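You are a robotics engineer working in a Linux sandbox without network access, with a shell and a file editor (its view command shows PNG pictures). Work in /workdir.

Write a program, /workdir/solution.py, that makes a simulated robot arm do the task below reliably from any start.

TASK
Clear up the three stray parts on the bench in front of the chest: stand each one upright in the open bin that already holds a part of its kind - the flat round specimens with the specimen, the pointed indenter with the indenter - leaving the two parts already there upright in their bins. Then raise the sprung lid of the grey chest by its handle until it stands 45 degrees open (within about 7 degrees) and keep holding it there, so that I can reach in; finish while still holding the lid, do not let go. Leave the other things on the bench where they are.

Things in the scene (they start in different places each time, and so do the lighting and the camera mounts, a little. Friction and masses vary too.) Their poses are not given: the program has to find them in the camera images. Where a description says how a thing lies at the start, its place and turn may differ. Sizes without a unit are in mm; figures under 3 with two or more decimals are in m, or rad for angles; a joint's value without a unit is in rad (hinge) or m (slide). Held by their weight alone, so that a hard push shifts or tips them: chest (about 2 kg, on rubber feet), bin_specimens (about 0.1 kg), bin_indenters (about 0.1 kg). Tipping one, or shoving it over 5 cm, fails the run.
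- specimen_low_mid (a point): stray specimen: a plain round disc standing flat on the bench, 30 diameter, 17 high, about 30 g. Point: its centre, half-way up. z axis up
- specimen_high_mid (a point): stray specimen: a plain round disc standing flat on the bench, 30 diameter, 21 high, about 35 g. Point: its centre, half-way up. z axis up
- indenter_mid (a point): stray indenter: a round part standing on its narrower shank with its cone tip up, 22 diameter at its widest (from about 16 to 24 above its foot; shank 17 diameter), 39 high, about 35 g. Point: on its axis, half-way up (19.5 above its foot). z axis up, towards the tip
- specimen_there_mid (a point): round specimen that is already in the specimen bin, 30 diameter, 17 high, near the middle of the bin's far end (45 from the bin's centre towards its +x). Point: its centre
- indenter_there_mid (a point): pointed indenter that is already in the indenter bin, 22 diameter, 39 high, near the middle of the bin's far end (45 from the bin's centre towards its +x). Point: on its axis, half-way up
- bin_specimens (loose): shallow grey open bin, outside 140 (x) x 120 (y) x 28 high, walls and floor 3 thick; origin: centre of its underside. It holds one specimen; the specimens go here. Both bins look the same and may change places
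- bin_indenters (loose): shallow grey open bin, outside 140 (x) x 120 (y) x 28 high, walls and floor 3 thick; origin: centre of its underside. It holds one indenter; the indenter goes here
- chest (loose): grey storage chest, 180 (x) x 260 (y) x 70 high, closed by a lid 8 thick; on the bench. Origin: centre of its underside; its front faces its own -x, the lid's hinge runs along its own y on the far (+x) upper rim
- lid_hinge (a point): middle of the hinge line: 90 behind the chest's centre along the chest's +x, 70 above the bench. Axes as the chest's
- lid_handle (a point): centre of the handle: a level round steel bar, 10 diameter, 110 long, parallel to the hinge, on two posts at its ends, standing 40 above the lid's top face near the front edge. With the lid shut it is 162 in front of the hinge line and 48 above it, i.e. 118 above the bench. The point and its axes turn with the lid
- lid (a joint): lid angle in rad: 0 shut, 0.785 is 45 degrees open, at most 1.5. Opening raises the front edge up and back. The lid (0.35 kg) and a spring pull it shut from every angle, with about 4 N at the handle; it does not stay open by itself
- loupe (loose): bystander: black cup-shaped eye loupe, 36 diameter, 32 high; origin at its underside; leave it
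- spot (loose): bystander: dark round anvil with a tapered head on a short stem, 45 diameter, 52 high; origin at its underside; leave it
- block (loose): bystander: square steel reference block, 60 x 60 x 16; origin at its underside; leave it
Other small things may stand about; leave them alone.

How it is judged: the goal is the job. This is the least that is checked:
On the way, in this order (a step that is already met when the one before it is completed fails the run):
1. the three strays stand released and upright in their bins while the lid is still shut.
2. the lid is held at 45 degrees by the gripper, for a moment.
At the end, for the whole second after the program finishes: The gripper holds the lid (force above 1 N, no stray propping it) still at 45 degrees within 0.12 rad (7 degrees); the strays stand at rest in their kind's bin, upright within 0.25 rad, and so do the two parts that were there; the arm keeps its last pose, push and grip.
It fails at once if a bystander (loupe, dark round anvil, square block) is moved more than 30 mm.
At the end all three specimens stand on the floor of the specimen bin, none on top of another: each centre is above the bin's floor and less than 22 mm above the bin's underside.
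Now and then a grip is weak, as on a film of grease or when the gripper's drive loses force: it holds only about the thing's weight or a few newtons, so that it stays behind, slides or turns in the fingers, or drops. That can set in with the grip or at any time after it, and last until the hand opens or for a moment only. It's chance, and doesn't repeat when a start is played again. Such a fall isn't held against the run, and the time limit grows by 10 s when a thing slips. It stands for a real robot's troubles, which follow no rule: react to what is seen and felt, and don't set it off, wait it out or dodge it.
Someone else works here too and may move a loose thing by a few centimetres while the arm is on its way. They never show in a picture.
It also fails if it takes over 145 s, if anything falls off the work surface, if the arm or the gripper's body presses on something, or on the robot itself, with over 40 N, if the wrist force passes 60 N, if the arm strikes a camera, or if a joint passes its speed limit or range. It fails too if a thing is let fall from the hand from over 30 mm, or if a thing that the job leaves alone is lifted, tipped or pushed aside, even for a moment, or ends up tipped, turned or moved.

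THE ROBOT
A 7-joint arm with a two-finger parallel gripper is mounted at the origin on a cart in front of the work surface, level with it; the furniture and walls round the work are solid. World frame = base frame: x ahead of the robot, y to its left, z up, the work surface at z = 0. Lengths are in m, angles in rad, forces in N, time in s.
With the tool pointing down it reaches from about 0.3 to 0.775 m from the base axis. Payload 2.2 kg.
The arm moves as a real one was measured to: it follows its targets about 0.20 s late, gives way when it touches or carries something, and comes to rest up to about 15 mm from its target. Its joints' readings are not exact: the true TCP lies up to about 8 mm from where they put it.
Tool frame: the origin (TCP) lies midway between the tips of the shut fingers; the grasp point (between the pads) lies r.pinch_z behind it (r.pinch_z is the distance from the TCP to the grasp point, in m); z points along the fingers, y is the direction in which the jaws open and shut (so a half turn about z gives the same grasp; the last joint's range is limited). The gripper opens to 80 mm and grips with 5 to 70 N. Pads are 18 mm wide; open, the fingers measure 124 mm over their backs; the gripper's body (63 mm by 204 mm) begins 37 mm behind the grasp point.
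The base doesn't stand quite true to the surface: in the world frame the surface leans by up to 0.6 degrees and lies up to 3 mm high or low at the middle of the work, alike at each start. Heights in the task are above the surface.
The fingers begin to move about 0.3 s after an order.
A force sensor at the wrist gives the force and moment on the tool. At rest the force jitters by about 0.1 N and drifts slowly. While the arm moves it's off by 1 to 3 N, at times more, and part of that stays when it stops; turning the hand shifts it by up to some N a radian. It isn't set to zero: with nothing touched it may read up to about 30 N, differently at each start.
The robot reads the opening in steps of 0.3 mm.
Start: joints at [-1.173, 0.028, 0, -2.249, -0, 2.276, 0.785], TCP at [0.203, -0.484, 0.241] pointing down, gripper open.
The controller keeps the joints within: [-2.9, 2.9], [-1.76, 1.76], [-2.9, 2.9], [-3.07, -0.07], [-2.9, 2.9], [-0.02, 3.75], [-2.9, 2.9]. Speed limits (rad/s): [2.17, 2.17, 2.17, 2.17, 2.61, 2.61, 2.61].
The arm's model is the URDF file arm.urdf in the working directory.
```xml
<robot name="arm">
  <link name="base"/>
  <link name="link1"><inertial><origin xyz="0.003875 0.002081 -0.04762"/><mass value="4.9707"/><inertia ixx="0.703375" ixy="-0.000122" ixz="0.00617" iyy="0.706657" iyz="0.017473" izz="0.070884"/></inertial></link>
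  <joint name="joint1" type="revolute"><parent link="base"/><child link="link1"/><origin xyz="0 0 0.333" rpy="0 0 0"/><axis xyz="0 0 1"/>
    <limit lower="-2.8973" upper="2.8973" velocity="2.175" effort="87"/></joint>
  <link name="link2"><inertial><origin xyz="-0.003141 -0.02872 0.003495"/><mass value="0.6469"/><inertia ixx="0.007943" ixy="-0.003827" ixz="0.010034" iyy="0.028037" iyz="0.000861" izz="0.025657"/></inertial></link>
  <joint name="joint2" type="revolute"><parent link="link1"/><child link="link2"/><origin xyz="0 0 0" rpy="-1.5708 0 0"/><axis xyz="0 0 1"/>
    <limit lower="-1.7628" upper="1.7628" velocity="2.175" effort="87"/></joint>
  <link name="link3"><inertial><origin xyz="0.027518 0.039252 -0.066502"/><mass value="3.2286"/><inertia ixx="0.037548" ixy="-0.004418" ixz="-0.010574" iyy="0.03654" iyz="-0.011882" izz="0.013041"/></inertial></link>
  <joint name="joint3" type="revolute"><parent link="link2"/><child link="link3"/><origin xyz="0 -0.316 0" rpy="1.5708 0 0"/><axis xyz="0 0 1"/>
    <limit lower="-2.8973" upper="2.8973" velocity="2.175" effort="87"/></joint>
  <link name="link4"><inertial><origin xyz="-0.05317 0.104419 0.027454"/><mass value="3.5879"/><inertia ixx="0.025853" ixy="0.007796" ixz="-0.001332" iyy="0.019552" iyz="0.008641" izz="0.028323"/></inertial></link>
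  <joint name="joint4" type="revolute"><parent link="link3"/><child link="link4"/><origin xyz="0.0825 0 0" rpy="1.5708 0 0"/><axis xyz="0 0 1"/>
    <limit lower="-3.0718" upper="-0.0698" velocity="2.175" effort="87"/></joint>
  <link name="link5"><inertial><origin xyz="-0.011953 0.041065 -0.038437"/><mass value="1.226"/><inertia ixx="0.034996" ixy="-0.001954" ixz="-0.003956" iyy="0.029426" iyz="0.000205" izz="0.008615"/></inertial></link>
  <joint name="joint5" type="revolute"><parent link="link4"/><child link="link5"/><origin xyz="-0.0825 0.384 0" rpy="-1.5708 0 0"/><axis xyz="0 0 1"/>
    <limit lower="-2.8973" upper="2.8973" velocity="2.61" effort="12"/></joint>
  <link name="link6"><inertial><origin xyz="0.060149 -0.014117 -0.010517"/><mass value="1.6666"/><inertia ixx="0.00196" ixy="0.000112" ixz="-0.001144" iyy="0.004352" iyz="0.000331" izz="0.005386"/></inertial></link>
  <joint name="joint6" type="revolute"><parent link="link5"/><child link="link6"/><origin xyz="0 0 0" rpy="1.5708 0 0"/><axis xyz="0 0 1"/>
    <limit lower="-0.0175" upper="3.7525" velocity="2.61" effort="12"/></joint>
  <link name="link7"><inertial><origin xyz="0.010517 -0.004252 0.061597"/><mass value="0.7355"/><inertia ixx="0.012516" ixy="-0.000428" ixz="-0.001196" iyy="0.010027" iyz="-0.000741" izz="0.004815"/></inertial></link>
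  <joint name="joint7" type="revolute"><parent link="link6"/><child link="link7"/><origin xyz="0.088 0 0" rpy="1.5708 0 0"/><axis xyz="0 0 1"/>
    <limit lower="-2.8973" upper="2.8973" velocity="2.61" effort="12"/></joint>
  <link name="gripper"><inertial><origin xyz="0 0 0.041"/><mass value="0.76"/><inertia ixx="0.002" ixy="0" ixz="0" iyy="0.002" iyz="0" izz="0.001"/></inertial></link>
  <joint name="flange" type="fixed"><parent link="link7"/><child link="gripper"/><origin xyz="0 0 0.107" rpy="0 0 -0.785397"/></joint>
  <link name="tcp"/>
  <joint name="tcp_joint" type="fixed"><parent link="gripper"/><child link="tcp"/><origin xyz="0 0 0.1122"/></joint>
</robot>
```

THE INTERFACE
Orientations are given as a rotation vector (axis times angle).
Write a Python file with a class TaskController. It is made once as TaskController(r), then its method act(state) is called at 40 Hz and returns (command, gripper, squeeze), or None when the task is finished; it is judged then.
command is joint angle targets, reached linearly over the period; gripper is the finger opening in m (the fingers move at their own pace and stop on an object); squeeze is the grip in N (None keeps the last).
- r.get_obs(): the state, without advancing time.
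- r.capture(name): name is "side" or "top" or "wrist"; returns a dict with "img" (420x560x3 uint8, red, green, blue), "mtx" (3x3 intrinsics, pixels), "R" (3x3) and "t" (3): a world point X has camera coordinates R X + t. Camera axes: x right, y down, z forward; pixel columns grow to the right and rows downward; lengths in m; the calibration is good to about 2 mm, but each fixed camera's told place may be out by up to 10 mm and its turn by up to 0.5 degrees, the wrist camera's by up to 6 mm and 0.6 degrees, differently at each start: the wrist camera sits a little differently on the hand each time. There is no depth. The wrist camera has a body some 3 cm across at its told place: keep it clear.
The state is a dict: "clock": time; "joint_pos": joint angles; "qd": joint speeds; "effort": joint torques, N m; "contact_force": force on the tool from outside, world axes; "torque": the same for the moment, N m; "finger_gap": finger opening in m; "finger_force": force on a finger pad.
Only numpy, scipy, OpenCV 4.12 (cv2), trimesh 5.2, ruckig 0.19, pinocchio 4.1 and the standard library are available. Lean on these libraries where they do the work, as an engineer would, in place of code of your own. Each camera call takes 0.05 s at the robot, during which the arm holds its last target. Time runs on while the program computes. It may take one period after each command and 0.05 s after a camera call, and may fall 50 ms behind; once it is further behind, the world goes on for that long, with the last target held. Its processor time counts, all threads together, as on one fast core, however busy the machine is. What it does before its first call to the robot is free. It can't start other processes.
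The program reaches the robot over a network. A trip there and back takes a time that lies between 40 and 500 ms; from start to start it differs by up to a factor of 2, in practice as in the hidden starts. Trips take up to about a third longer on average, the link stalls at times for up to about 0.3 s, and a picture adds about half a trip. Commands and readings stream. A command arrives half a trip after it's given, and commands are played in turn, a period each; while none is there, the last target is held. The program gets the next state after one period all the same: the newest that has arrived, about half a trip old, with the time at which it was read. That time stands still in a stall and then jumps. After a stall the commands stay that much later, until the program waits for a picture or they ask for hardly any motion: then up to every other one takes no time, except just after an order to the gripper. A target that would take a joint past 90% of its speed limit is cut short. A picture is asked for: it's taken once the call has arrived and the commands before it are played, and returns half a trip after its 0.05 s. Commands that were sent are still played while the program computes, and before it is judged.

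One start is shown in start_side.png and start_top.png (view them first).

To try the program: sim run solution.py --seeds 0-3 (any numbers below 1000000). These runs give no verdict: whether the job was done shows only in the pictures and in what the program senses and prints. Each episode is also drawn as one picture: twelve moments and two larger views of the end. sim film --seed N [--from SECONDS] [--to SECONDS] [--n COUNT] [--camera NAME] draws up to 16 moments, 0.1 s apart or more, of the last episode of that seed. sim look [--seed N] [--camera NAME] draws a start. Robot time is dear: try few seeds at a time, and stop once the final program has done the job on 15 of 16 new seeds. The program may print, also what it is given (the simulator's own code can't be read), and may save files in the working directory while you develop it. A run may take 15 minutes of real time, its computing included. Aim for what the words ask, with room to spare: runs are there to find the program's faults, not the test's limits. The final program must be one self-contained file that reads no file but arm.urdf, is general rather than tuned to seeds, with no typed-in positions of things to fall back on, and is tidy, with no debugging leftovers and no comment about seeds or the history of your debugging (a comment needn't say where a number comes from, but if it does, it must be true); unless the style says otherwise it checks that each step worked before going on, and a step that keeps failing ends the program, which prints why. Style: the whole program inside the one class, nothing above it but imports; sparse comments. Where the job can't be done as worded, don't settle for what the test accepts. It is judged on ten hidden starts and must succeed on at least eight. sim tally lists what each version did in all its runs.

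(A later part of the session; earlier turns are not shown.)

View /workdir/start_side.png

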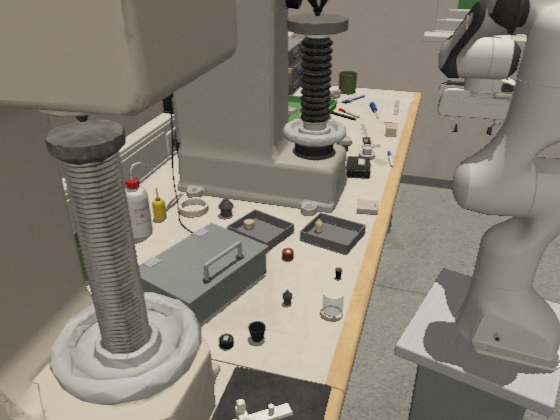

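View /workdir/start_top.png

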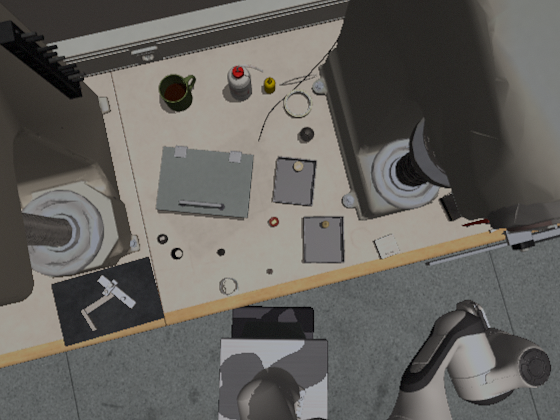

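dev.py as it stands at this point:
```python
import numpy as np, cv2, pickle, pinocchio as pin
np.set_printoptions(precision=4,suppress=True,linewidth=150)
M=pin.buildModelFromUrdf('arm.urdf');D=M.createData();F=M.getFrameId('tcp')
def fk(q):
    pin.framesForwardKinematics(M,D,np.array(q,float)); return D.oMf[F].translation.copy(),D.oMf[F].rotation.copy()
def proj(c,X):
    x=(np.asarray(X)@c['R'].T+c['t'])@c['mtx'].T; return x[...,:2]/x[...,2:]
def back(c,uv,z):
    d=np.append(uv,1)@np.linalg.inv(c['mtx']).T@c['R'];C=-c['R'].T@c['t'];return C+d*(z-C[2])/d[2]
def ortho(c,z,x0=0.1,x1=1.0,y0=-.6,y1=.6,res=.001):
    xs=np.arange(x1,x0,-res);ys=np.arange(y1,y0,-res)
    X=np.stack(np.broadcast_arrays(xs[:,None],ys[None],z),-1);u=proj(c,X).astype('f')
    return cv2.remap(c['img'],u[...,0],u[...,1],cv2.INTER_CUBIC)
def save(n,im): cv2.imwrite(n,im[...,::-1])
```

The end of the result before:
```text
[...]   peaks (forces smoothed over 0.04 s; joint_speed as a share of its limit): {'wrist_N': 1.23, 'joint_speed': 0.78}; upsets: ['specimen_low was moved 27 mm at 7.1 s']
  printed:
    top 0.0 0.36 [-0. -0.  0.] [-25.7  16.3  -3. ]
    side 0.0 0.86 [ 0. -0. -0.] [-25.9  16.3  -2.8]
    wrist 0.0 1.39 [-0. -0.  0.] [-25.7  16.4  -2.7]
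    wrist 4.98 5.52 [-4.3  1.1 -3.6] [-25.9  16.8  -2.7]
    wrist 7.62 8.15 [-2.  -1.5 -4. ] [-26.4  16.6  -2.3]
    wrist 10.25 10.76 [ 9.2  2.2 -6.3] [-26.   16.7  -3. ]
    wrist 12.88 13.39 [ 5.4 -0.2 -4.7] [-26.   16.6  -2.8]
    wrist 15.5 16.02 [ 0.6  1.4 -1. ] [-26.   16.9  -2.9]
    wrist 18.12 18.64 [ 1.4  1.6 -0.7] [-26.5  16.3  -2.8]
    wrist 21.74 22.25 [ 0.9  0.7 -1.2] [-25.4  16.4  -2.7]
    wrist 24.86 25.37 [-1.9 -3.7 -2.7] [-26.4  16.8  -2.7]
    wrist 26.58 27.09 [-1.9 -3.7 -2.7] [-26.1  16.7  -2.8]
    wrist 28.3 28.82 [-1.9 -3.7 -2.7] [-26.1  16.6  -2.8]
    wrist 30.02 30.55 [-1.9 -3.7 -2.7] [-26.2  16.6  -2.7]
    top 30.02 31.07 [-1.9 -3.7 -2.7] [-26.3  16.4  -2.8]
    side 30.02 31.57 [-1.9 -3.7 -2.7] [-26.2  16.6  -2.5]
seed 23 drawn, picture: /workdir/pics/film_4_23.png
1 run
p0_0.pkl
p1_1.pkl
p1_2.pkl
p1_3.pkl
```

```bash
cd /workdir; python3 -c "
from dev import *
for k in (1,2,3):
  P,L=pickle.load(open(f'data/p1_{k}.pkl','rb'))
  W=[c for c in P if c['name']=='wrist']
  save(f'w{k}.png',np.vstack([np.hstack([c['img'] for c in W[3*j:3*j+3]]) for j in range(4)]))
  for c in W[:9]:
    p,R=fk(c['obs']['joint_pos']);print(R.T@(-c['R'].T@c['t']-p), pin.log3(R.T@c['R'].T), 1000*(c['obs']['joint_pos']-c['q']))
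  print(c['mtx'].ravel(),P[0]['mtx'].ravel(),-P[0]['R'].T@P[0]['t'])
for st,q,g in L[-220::4]: print(round(st['clock'],2),1000*fk(q)[0],1000*fk(st['joint_pos'])[0])
print([(round(st['clock'],2),g,round(st['finger_gap'],4)) for st,q,g in L[-364:-220:3]])
"
```

View /workdir/w1.png

View /workdir/w2.png

View /workdir/w3.png

```text
[ 0.0684 -0.0216 -0.0934] [-0.2571 -0.2575  1.556 ] [-0.0007  0.0084 -0.01   -0.0034  0.014   0.0169 -0.0119]
[ 0.0684 -0.0216 -0.0934] [-0.2571 -0.2575  1.5561] [ -8.1356  -5.6017  10.4428 -13.3714   0.0038   1.1763  16.3095]
[ 0.0684 -0.0216 -0.0934] [-0.257  -0.2575  1.5561] [-12.7708  -5.6351  10.4327 -21.948    0.0154  25.8991 -18.5474]
[ 0.0684 -0.0216 -0.0934] [-0.2571 -0.2575  1.556 ] [ -9.0317  32.0971   6.803   26.2885   0.0047   7.9314 -16.8852]
[ 0.0684 -0.0216 -0.0934] [-0.2571 -0.2575  1.556 ] [-12.5294  33.2184   6.8017  30.5779   0.0022 -23.4169 -19.9392]
[ 0.0684 -0.0216 -0.0934] [-0.2571 -0.2575  1.5561] [  7.9591  12.0095  -4.2559  16.9783   0.0055 -23.6282  17.8756]
[ 0.0684 -0.0216 -0.0934] [-0.2571 -0.2576  1.5563] [  7.957   12.0097  -4.2484  16.9725   0.0235 -20.173   17.65  ]
[ 0.0684 -0.0216 -0.0934] [-0.2571 -0.2575  1.5559] [  5.0593  11.9925  -4.2541  15.1998   0.0111 -20.1934 -16.1198]
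[ 0.0684 -0.0216 -0.0934] [-0.2571 -0.2575  1.5561] [ -5.6767  -5.5067   1.1327 -18.2184   0.0089  19.0543  12.6564]
[450.3313   0.     282.2524   0.     450.3313 204.3433   0.       0.       1.    ] [465.8039   0.     279.7909   0.     465.8039 202.0985   0.       0.       1.    ] [0.4116 0.023  1.4042]
[ 0.0684 -0.0216 -0.0934] [-0.2571 -0.2575  1.556 ] [ 0.0008  0.0061  0.0002 -0.0069  0.0018  0.0074  0.0222]
[ 0.0684 -0.0216 -0.0934] [-0.2571 -0.2576  1.5561] [ -8.1486  -5.6106  10.4323 -13.3458   0.0013   1.0861  16.3302]
[ 0.0684 -0.0216 -0.0934] [-0.257  -0.2575  1.5561] [-12.7781  -5.6216  10.4337 -21.9342   0.0052  25.911  -18.5502]
[ 0.0684 -0.0216 -0.0934] [-0.2571 -0.2575  1.5561] [ -9.0353  32.1029   6.8212  26.2935   0.0048   7.9214 -16.8884]
[ 0.0684 -0.0216 -0.0934] [-0.2571 -0.2575  1.556 ] [-12.5339  33.2163   6.804   30.583    0.0037 -23.4282 -19.9466]
[ 0.0684 -0.0216 -0.0934] [-0.2571 -0.2575  1.556 ] [  7.0761  12.0211  -4.2333  16.5804   0.0155 -23.2623  17.3549]
[ 0.0684 -0.0216 -0.0934] [-0.2571 -0.2576  1.5562] [  7.069   12.0264  -4.2195  16.5872   0.0107 -19.812   17.1451]
[ 0.0684 -0.0216 -0.0934] [-0.2571 -0.2575  1.556 ] [  5.1759  12.0281  -4.2301  15.1164   0.0139 -19.8064 -16.0616]
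[ 0.0684 -0.0216 -0.0934] [-0.2571 -0.2575  1.5561] [ -5.6479  -5.4609   1.1563 -18.3132   0.008   19.4353  12.6864]
[450.3313   0.     282.2524   0.     450.3313 204.3433   0.       0.       1.    ] [465.8039   0.     279.7909   0.     465.8039 202.0985   0.       0.       1.    ] [0.4154 0.0175 1.425 ]
[ 0.0684 -0.0216 -0.0934] [-0.2571 -0.2575  1.556 ] [-0.0077  0.0018 -0.0055  0.0087  0.0008 -0.0011 -0.0016]
[ 0.0684 -0.0216 -0.0934] [-0.2571 -0.2575  1.5561] [ -8.1429  -5.5931  10.439  -13.3391   0.0127   1.0865  16.3268]
[ 0.0684 -0.0216 -0.0934] [-0.2571 -0.2575  1.556 ] [-12.8846  -6.7349  10.4345 -22.8472   0.0158  25.8973 -18.6043]
[ 0.0684 -0.0216 -0.0934] [-0.2571 -0.2575  1.556 ] [ -9.0284  32.1106   6.8035  26.2907   0.0089   7.9173 -16.8886]
[ 0.0684 -0.0216 -0.0934] [-0.2571 -0.2575  1.556 ] [-12.5381  33.2321   6.8137  30.5829   0.0222 -23.4266 -19.9497]
[ 0.0684 -0.0216 -0.0934] [-0.2571 -0.2575  1.5561] [  6.9088  12.0183  -4.2633  16.5147   0.0096 -23.1985  17.2267]
[ 0.0684 -0.0216 -0.0934] [-0.2571 -0.2576  1.5562] [  6.9009  12.0235  -4.2533  16.5096   0.0167 -19.7526  17.0319]
[ 0.0684 -0.0216 -0.0934] [-0.2571 -0.2575  1.556 ] [  5.2172  12.025   -4.2624  15.1063   0.0104 -19.7517 -16.0553]
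[ 0.0684 -0.0216 -0.0934] [-0.2571 -0.2575  1.5561] [ -5.6694  -5.4591   1.1502 -18.3161   0.0141  19.4861  12.6569]
[450.3313   0.     282.2524   0.     450.3313 204.3433   0.       0.       1.    ] [465.8039   0.     279.7909   0.     465.8039 202.0985   0.       0.       1.    ] [0.3916 0.0091 1.4252]
30.02 [420.0102 250.     170.    ] [418.0704 246.3104 167.3074]
31.68 [420.6933 250.001  170.0006] [418.0781 246.3184 167.3153]
31.78 [421.793  250.0004 170.0002] [418.0756 246.3125 167.3141]
31.88 [422. 250. 170.] [418.0785 246.3103 167.3151]
31.98 [422. 250. 170.] [418.0755 246.3153 167.3129]
32.08 [422. 250. 170.] [418.1077 246.3358 167.3415]
32.18 [422. 250. 170.] [418.4107 246.5045 167.4584]
32.27 [422. 250. 170.] [418.9179 246.814  167.5805]
32.38 [422. 250. 170.] [419.3671 247.0726 167.5595]
32.48 [422. 250. 170.] [419.5378 247.1737 167.4412]
32.58 [422. 250. 170.] [419.6009 247.2161 167.3591]
32.67 [422.0102 250.     170.    ] [419.607  247.2209 167.3125]
32.77 [422.6933 250.001  170.0006] [419.6257 247.2134 167.3107]
32.88 [423.793  250.0004 170.0002] [419.6121 247.2241 167.308 ]
32.98 [424. 250. 170.] [419.626  247.2269 167.3171]
33.08 [424. 250. 170.] [419.6323 247.2251 167.3258]
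33.18 [424. 250. 170.] [419.6585 247.2446 167.3334]
33.27 [424. 250. 170.] [419.9071 247.3902 167.423 ]
33.37 [424. 250. 170.] [420.4075 247.6838 167.5278]
33.48 [424. 250. 170.] [420.9333 247.9892 167.5049]
33.58 [424. 250. 170.] [421.1286 248.1121 167.3913]
33.68 [424. 250. 170.] [421.189  248.1447 167.2896]
33.77 [424.0204 250.0001 170.0001] [421.2116 248.1562 167.2548]
33.88 [425.3867 250.0039 170.0024] [421.2182 248.1647 167.2542]
33.98 [427.586  250.0016 170.001 ] [421.2222 248.1709 167.2631]
34.08 [428. 250. 170.] [421.2254 248.1732 167.2668]
34.18 [428. 250. 170.] [421.2284 248.1702 167.2674]
34.27 [428. 250. 170.] [421.2708 248.187  167.2844]
34.38 [428. 250. 170.] [421.7971 248.5096 167.4698]
34.48 [428. 250. 170.] [422.8287 249.1096 167.7077]
34.58 [428. 250. 170.] [423.647  249.5964 167.7027]
34.67 [428. 250. 170.] [423.9993 249.8012 167.5399]
34.77 [428. 250. 170.] [424.1628 249.9033 167.327 ]
34.88 [427.9797 250.0001 170.0001] [424.2028 249.9201 167.2304]
34.98 [426.6138 250.0039 170.0024] [424.2102 249.9258 167.2197]
35.08 [424.4142 250.0016 170.001 ] [424.2147 249.9272 167.2263]
35.18 [424. 250. 170.] [424.231  249.9319 167.2447]
35.28 [424. 250. 170.] [424.2234 249.9364 167.2351]
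35.38 [424. 250. 170.] [424.2112 249.9332 167.2349]
35.48 [424. 250. 170.] [424.1182 249.8679 167.1841]
35.58 [424. 250. 170.] [424.0009 249.8094 167.1276]
35.67 [424. 250. 170.] [423.9493 249.7719 167.1043]
35.78 [424. 250. 170.] [423.9318 249.7609 167.0982]
35.88 [424. 250. 170.] [423.9298 249.7665 167.0986]
35.98 [423.9797 250.0001 170.0001] [423.9207 249.7611 167.0893]
36.08 [422.6137 250.0039 170.0024] [423.9274 249.7556 167.0917]
36.18 [420.4141 250.0016 170.001 ] [423.9271 249.7612 167.0949]
36.28 [420. 250. 170.] [423.9279 249.7614 167.0947]
36.38 [420. 250. 170.] [423.9298 249.7485 167.091 ]
36.48 [420. 250. 170.] [423.9122 249.7563 167.0885]
36.58 [420. 250. 170.] [423.8266 249.7063 167.0519]
36.68 [420. 250. 170.] [423.6993 249.6311 166.9892]
36.77 [420. 250. 170.] [423.6527 249.6019 166.9701]
36.88 [420. 250. 170.] [423.6367 249.5876 166.9549]
36.98 [420. 250. 170.] [423.6344 249.5822 166.9559]
[(24.86, 0.05, 0.08), (25.44, 0.05, 0.08), (25.52, 0.05, 0.08), (25.6, 0.05, 0.08), (25.68, 0.05, 0.08), (25.76, 0.05, 0.08), (25.82, 0.05, 0.08), (25.9, 0.05, 0.08), (25.98, 0.05, 0.08), (26.05, 0.05, 0.0773), (26.12, 0.05, 0.0707), (26.21, 0.05, 0.0627), (26.28, 0.05, 0.0552), (26.36, 0.05, 0.0511), (26.43, 0.05, 0.0502), (26.5, 0.05, 0.05), (26.58, 0.03, 0.05), (27.17, 0.03, 0.05), (27.24, 0.03, 0.05), (27.32, 0.03, 0.05), (27.4, 0.03, 0.05), (27.48, 0.03, 0.05), (27.54, 0.03, 0.05), (27.62, 0.03, 0.05), (27.69, 0.03, 0.05), (27.77, 0.03, 0.0472), (27.84, 0.03, 0.0408), (27.93, 0.03, 0.0331), (28.0, 0.03, 0.0306), (28.06, 0.03, 0.0301), (28.14, 0.03, 0.0301), (28.23, 0.03, 0.0301), (28.3, 0.0, 0.0301), (28.9, 0.0, 0.0301), (28.98, 0.0, 0.0301), (29.04, 0.0, 0.0301), (29.12, 0.0, 0.0301), (29.2, 0.0, 0.0301), (29.27, 0.0, 0.0301), (29.35, 0.0, 0.0301), (29.43, 0.0, 0.0301), (29.49, 0.0, 0.0273), (29.57, 0.0, 0.0199), (29.65, 0.0, 0.0127), (29.72, 0.0, 0.0061), (29.79, 0.0, 0.0014), (29.88, 0.0, 0.0006), (29.94, 0.0, 0.0006)]
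```

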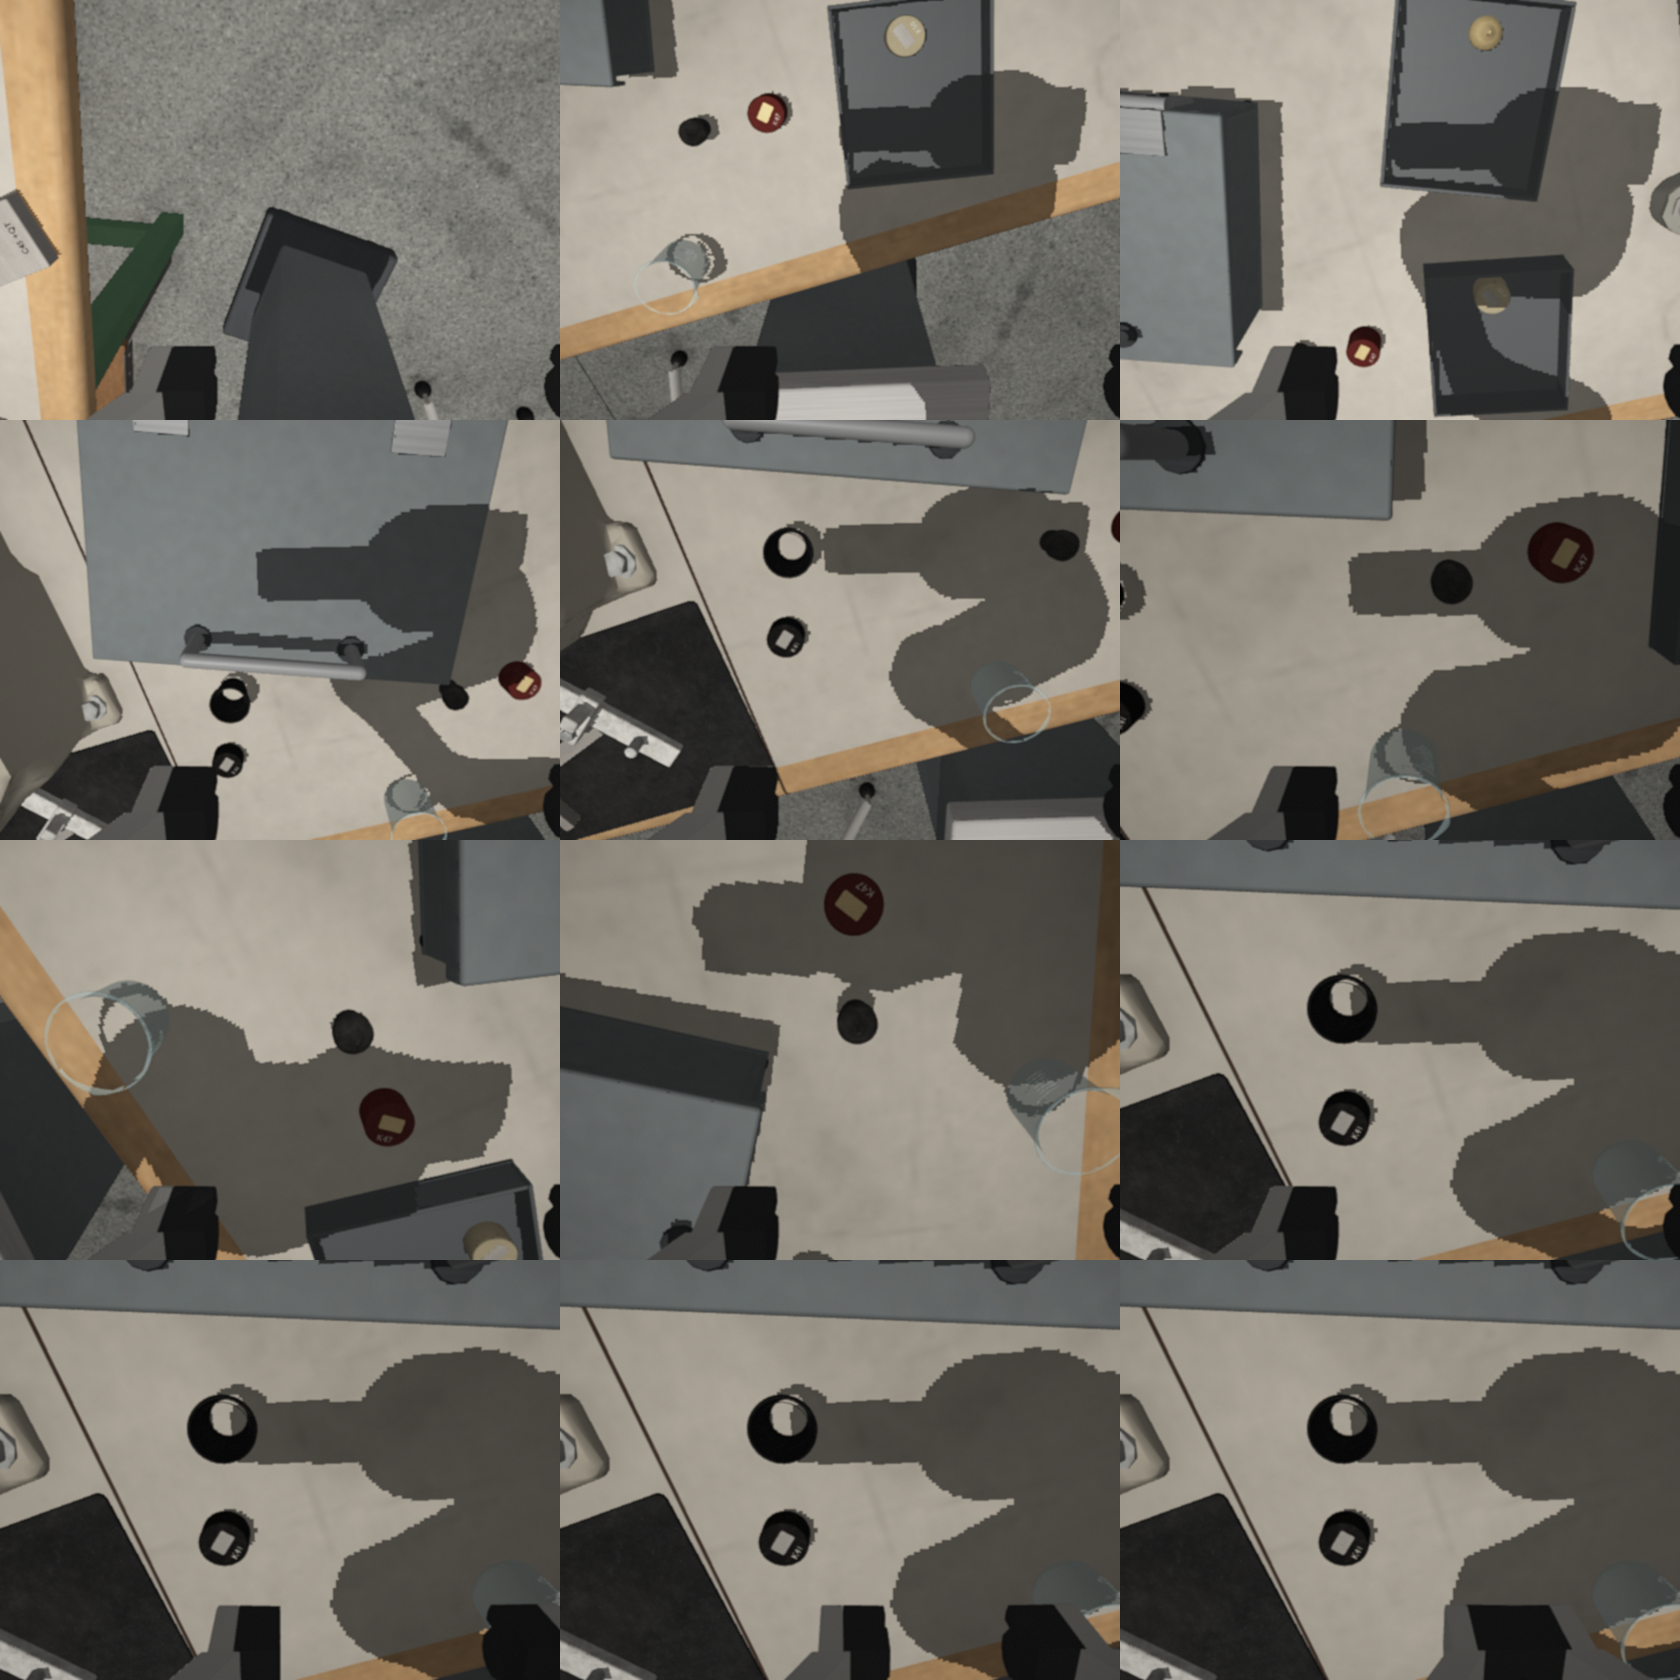

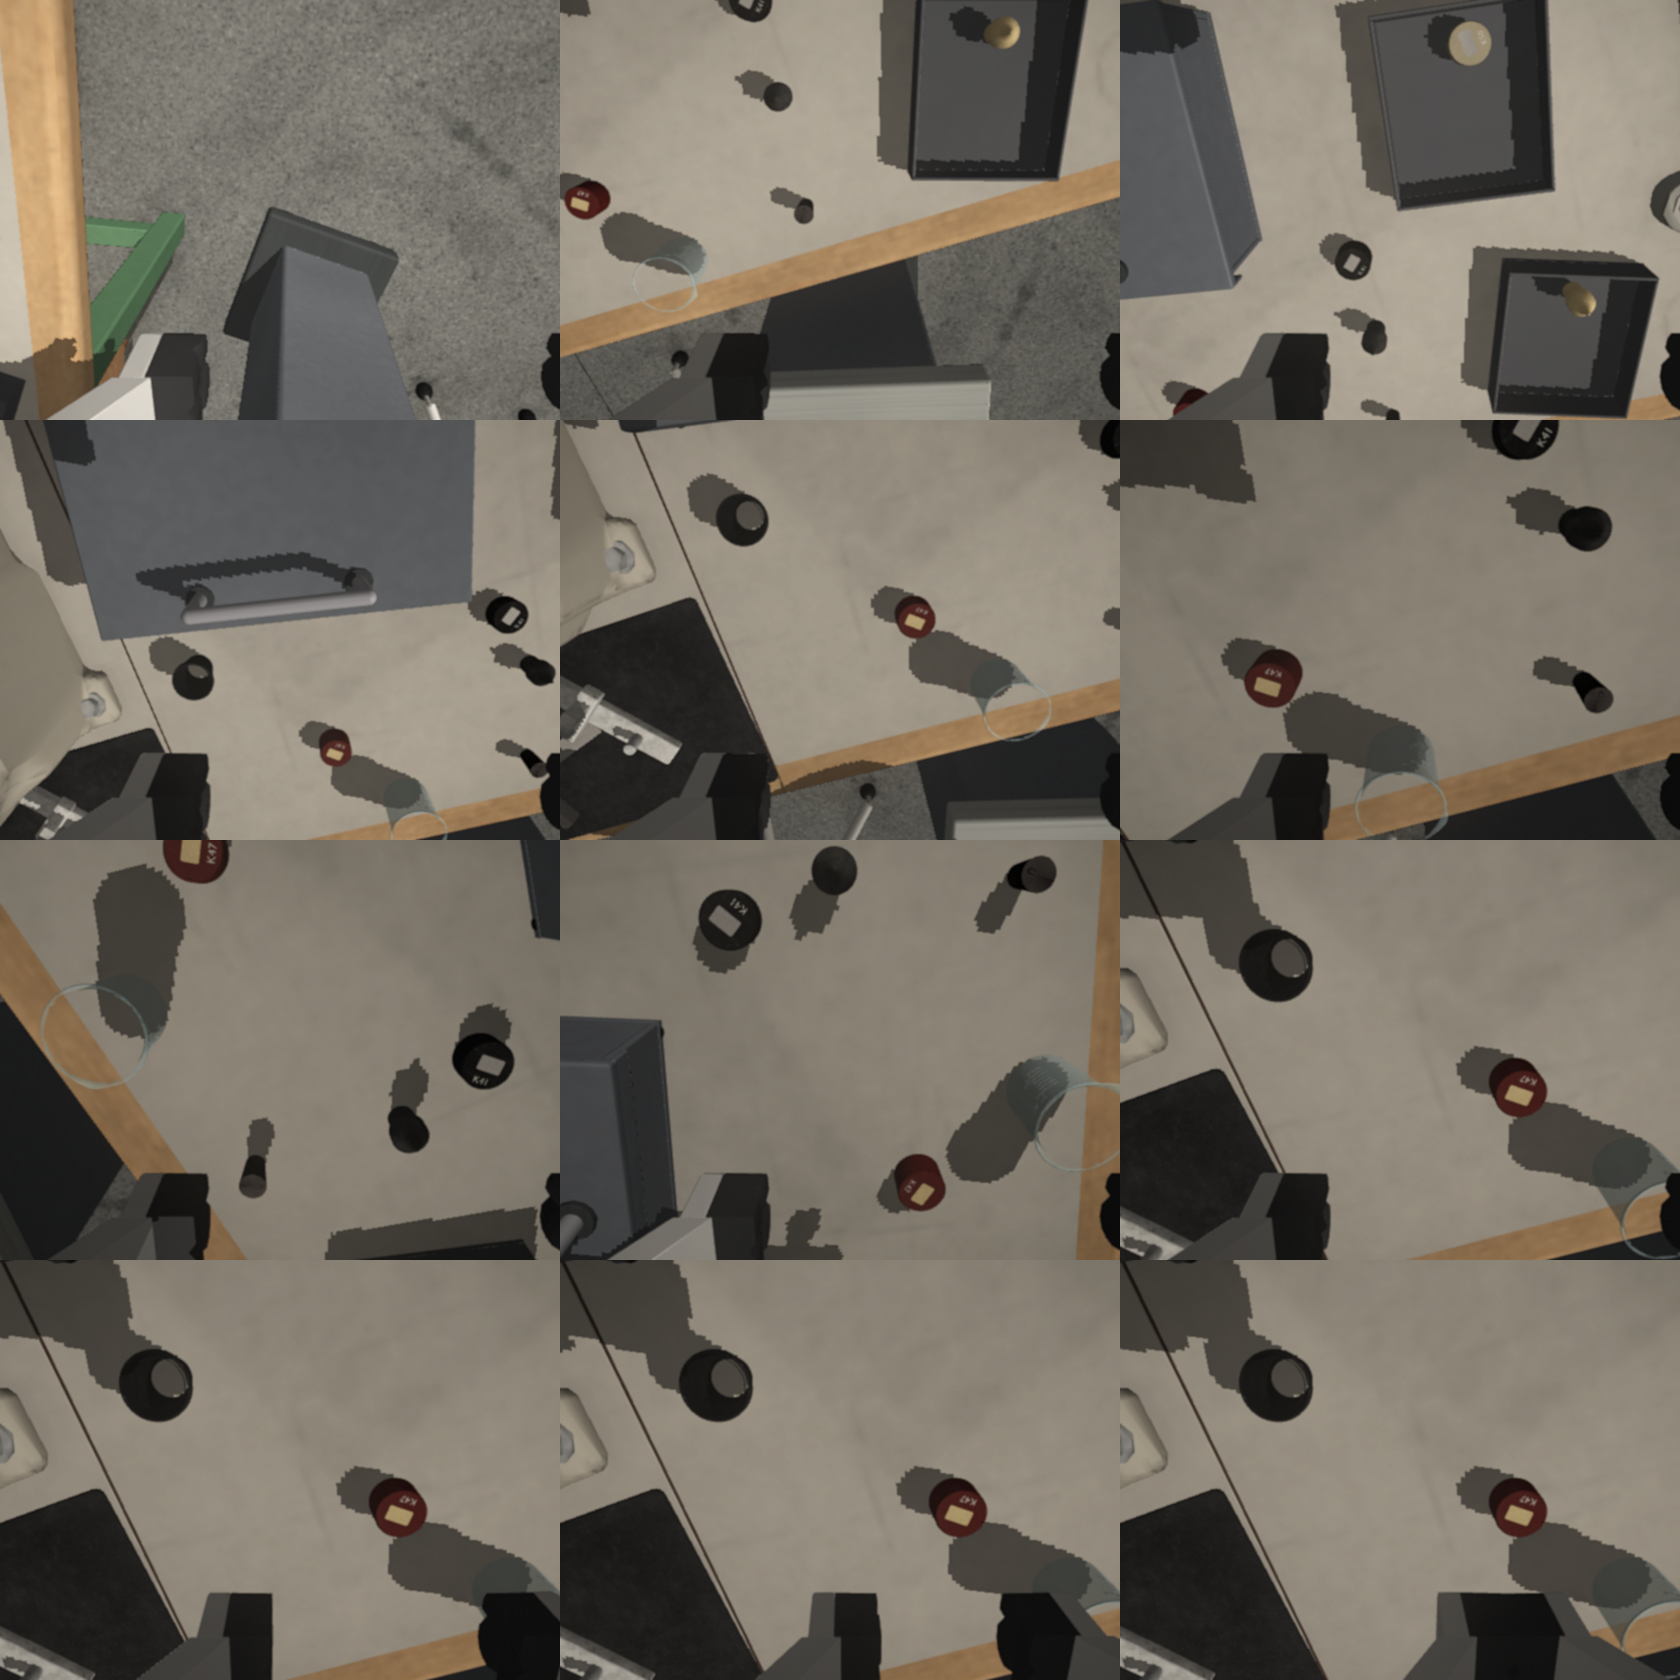

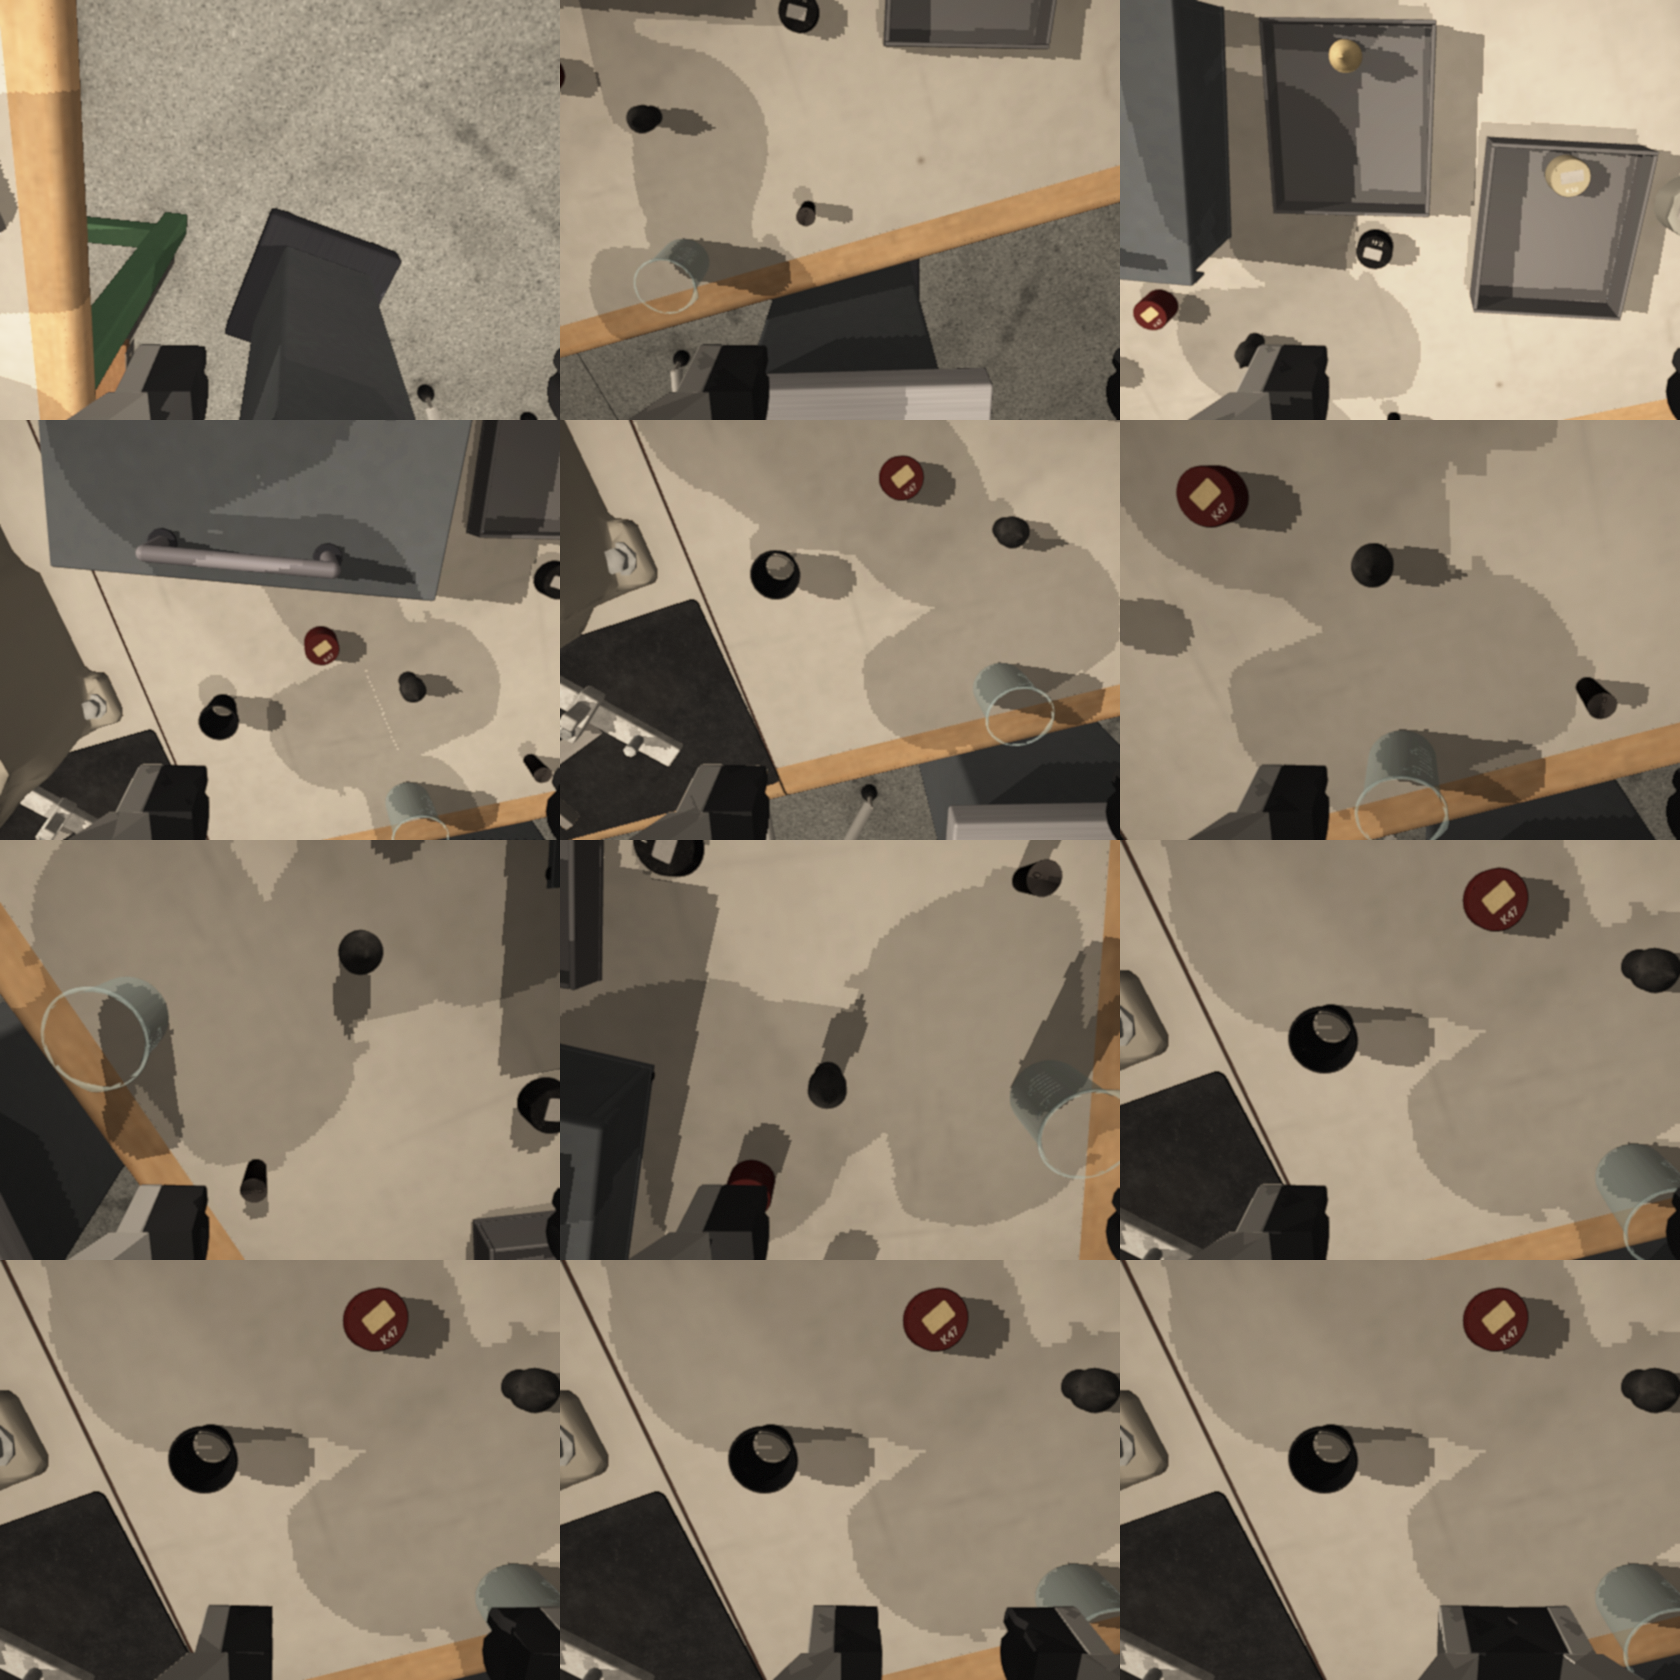

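```bash
cd /workdir; python3 -c "import matplotlib; print(matplotlib.__version__)"; cat >> dev.py <<'E'
def plot(series,name,w=1600,h=170):
    rows=[]
    for lab,ls in series:
        im=np.full((h,w,3),255,np.uint8)
        x0=min(np.min(x) for x,y in ls);x1=max(np.max(x) for x,y in ls);y0=min(np.min(y) for x,y in ls);y1=max(np.max(y) for x,y in ls)+1e-9
        if y0<0<y1: yy=int(h-5-(0-y0)/(y1-y0)*(h-10)); cv2.line(im,(0,yy),(w,yy),(200,200,200))
        for t in range(int(x0)+1,int(x1)+1):
            xx=int((t-x0)/(x1-x0)*w); cv2.line(im,(xx,h-6),(xx,h),(0,0,0))
            if t%5==0 or x1-x0<30: cv2.putText(im,str(t),(xx,h-8),0,.35,(0,0,0))
        for (x,y),col in zip(ls,[(200,0,0),(0,140,0),(0,0,220),(0,0,0)]):
            cv2.polylines(im,[np.c_[(np.array(x)-x0)/(x1-x0)*w,h-5-(np.array(y)-y0)/(y1-y0)*(h-10)].astype(np.int32)],False,col,1,cv2.LINE_AA)
        cv2.putText(im,f'{lab} [{y0:.3g},{y1:.3g}]',(5,14),0,.5,(0,0,0)); im[-1]=0; rows.append(im)
    save(name,np.vstack(rows))
E
python3 -c "
from dev import *
P,L=pickle.load(open('data/p1_2.pkl','rb'))
L=L[:760]
Q=np.array([s['joint_pos'] for s,q,g in L]);C=np.array([q for s,q,g in L]);t=np.arange(len(L))/40
d=22
plot([(f'j{j+1}',[(t[d:],1000*(Q[d:,j]-C[:-d,j])),(t[d:],np.clip(np.gradient(C[:-d,j])*40*60,-40,40))]) for j in range(7)],'a.png')
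"
```

View /workdir/a.png

```text
Traceback (most recent call last):
  File "<string>", line 1, in <module>
    import matplotlib; print(matplotlib.__version__)
    ^^^^^^^^^^^^^^^^^
ModuleNotFoundError: No module named 'matplotlib'
```

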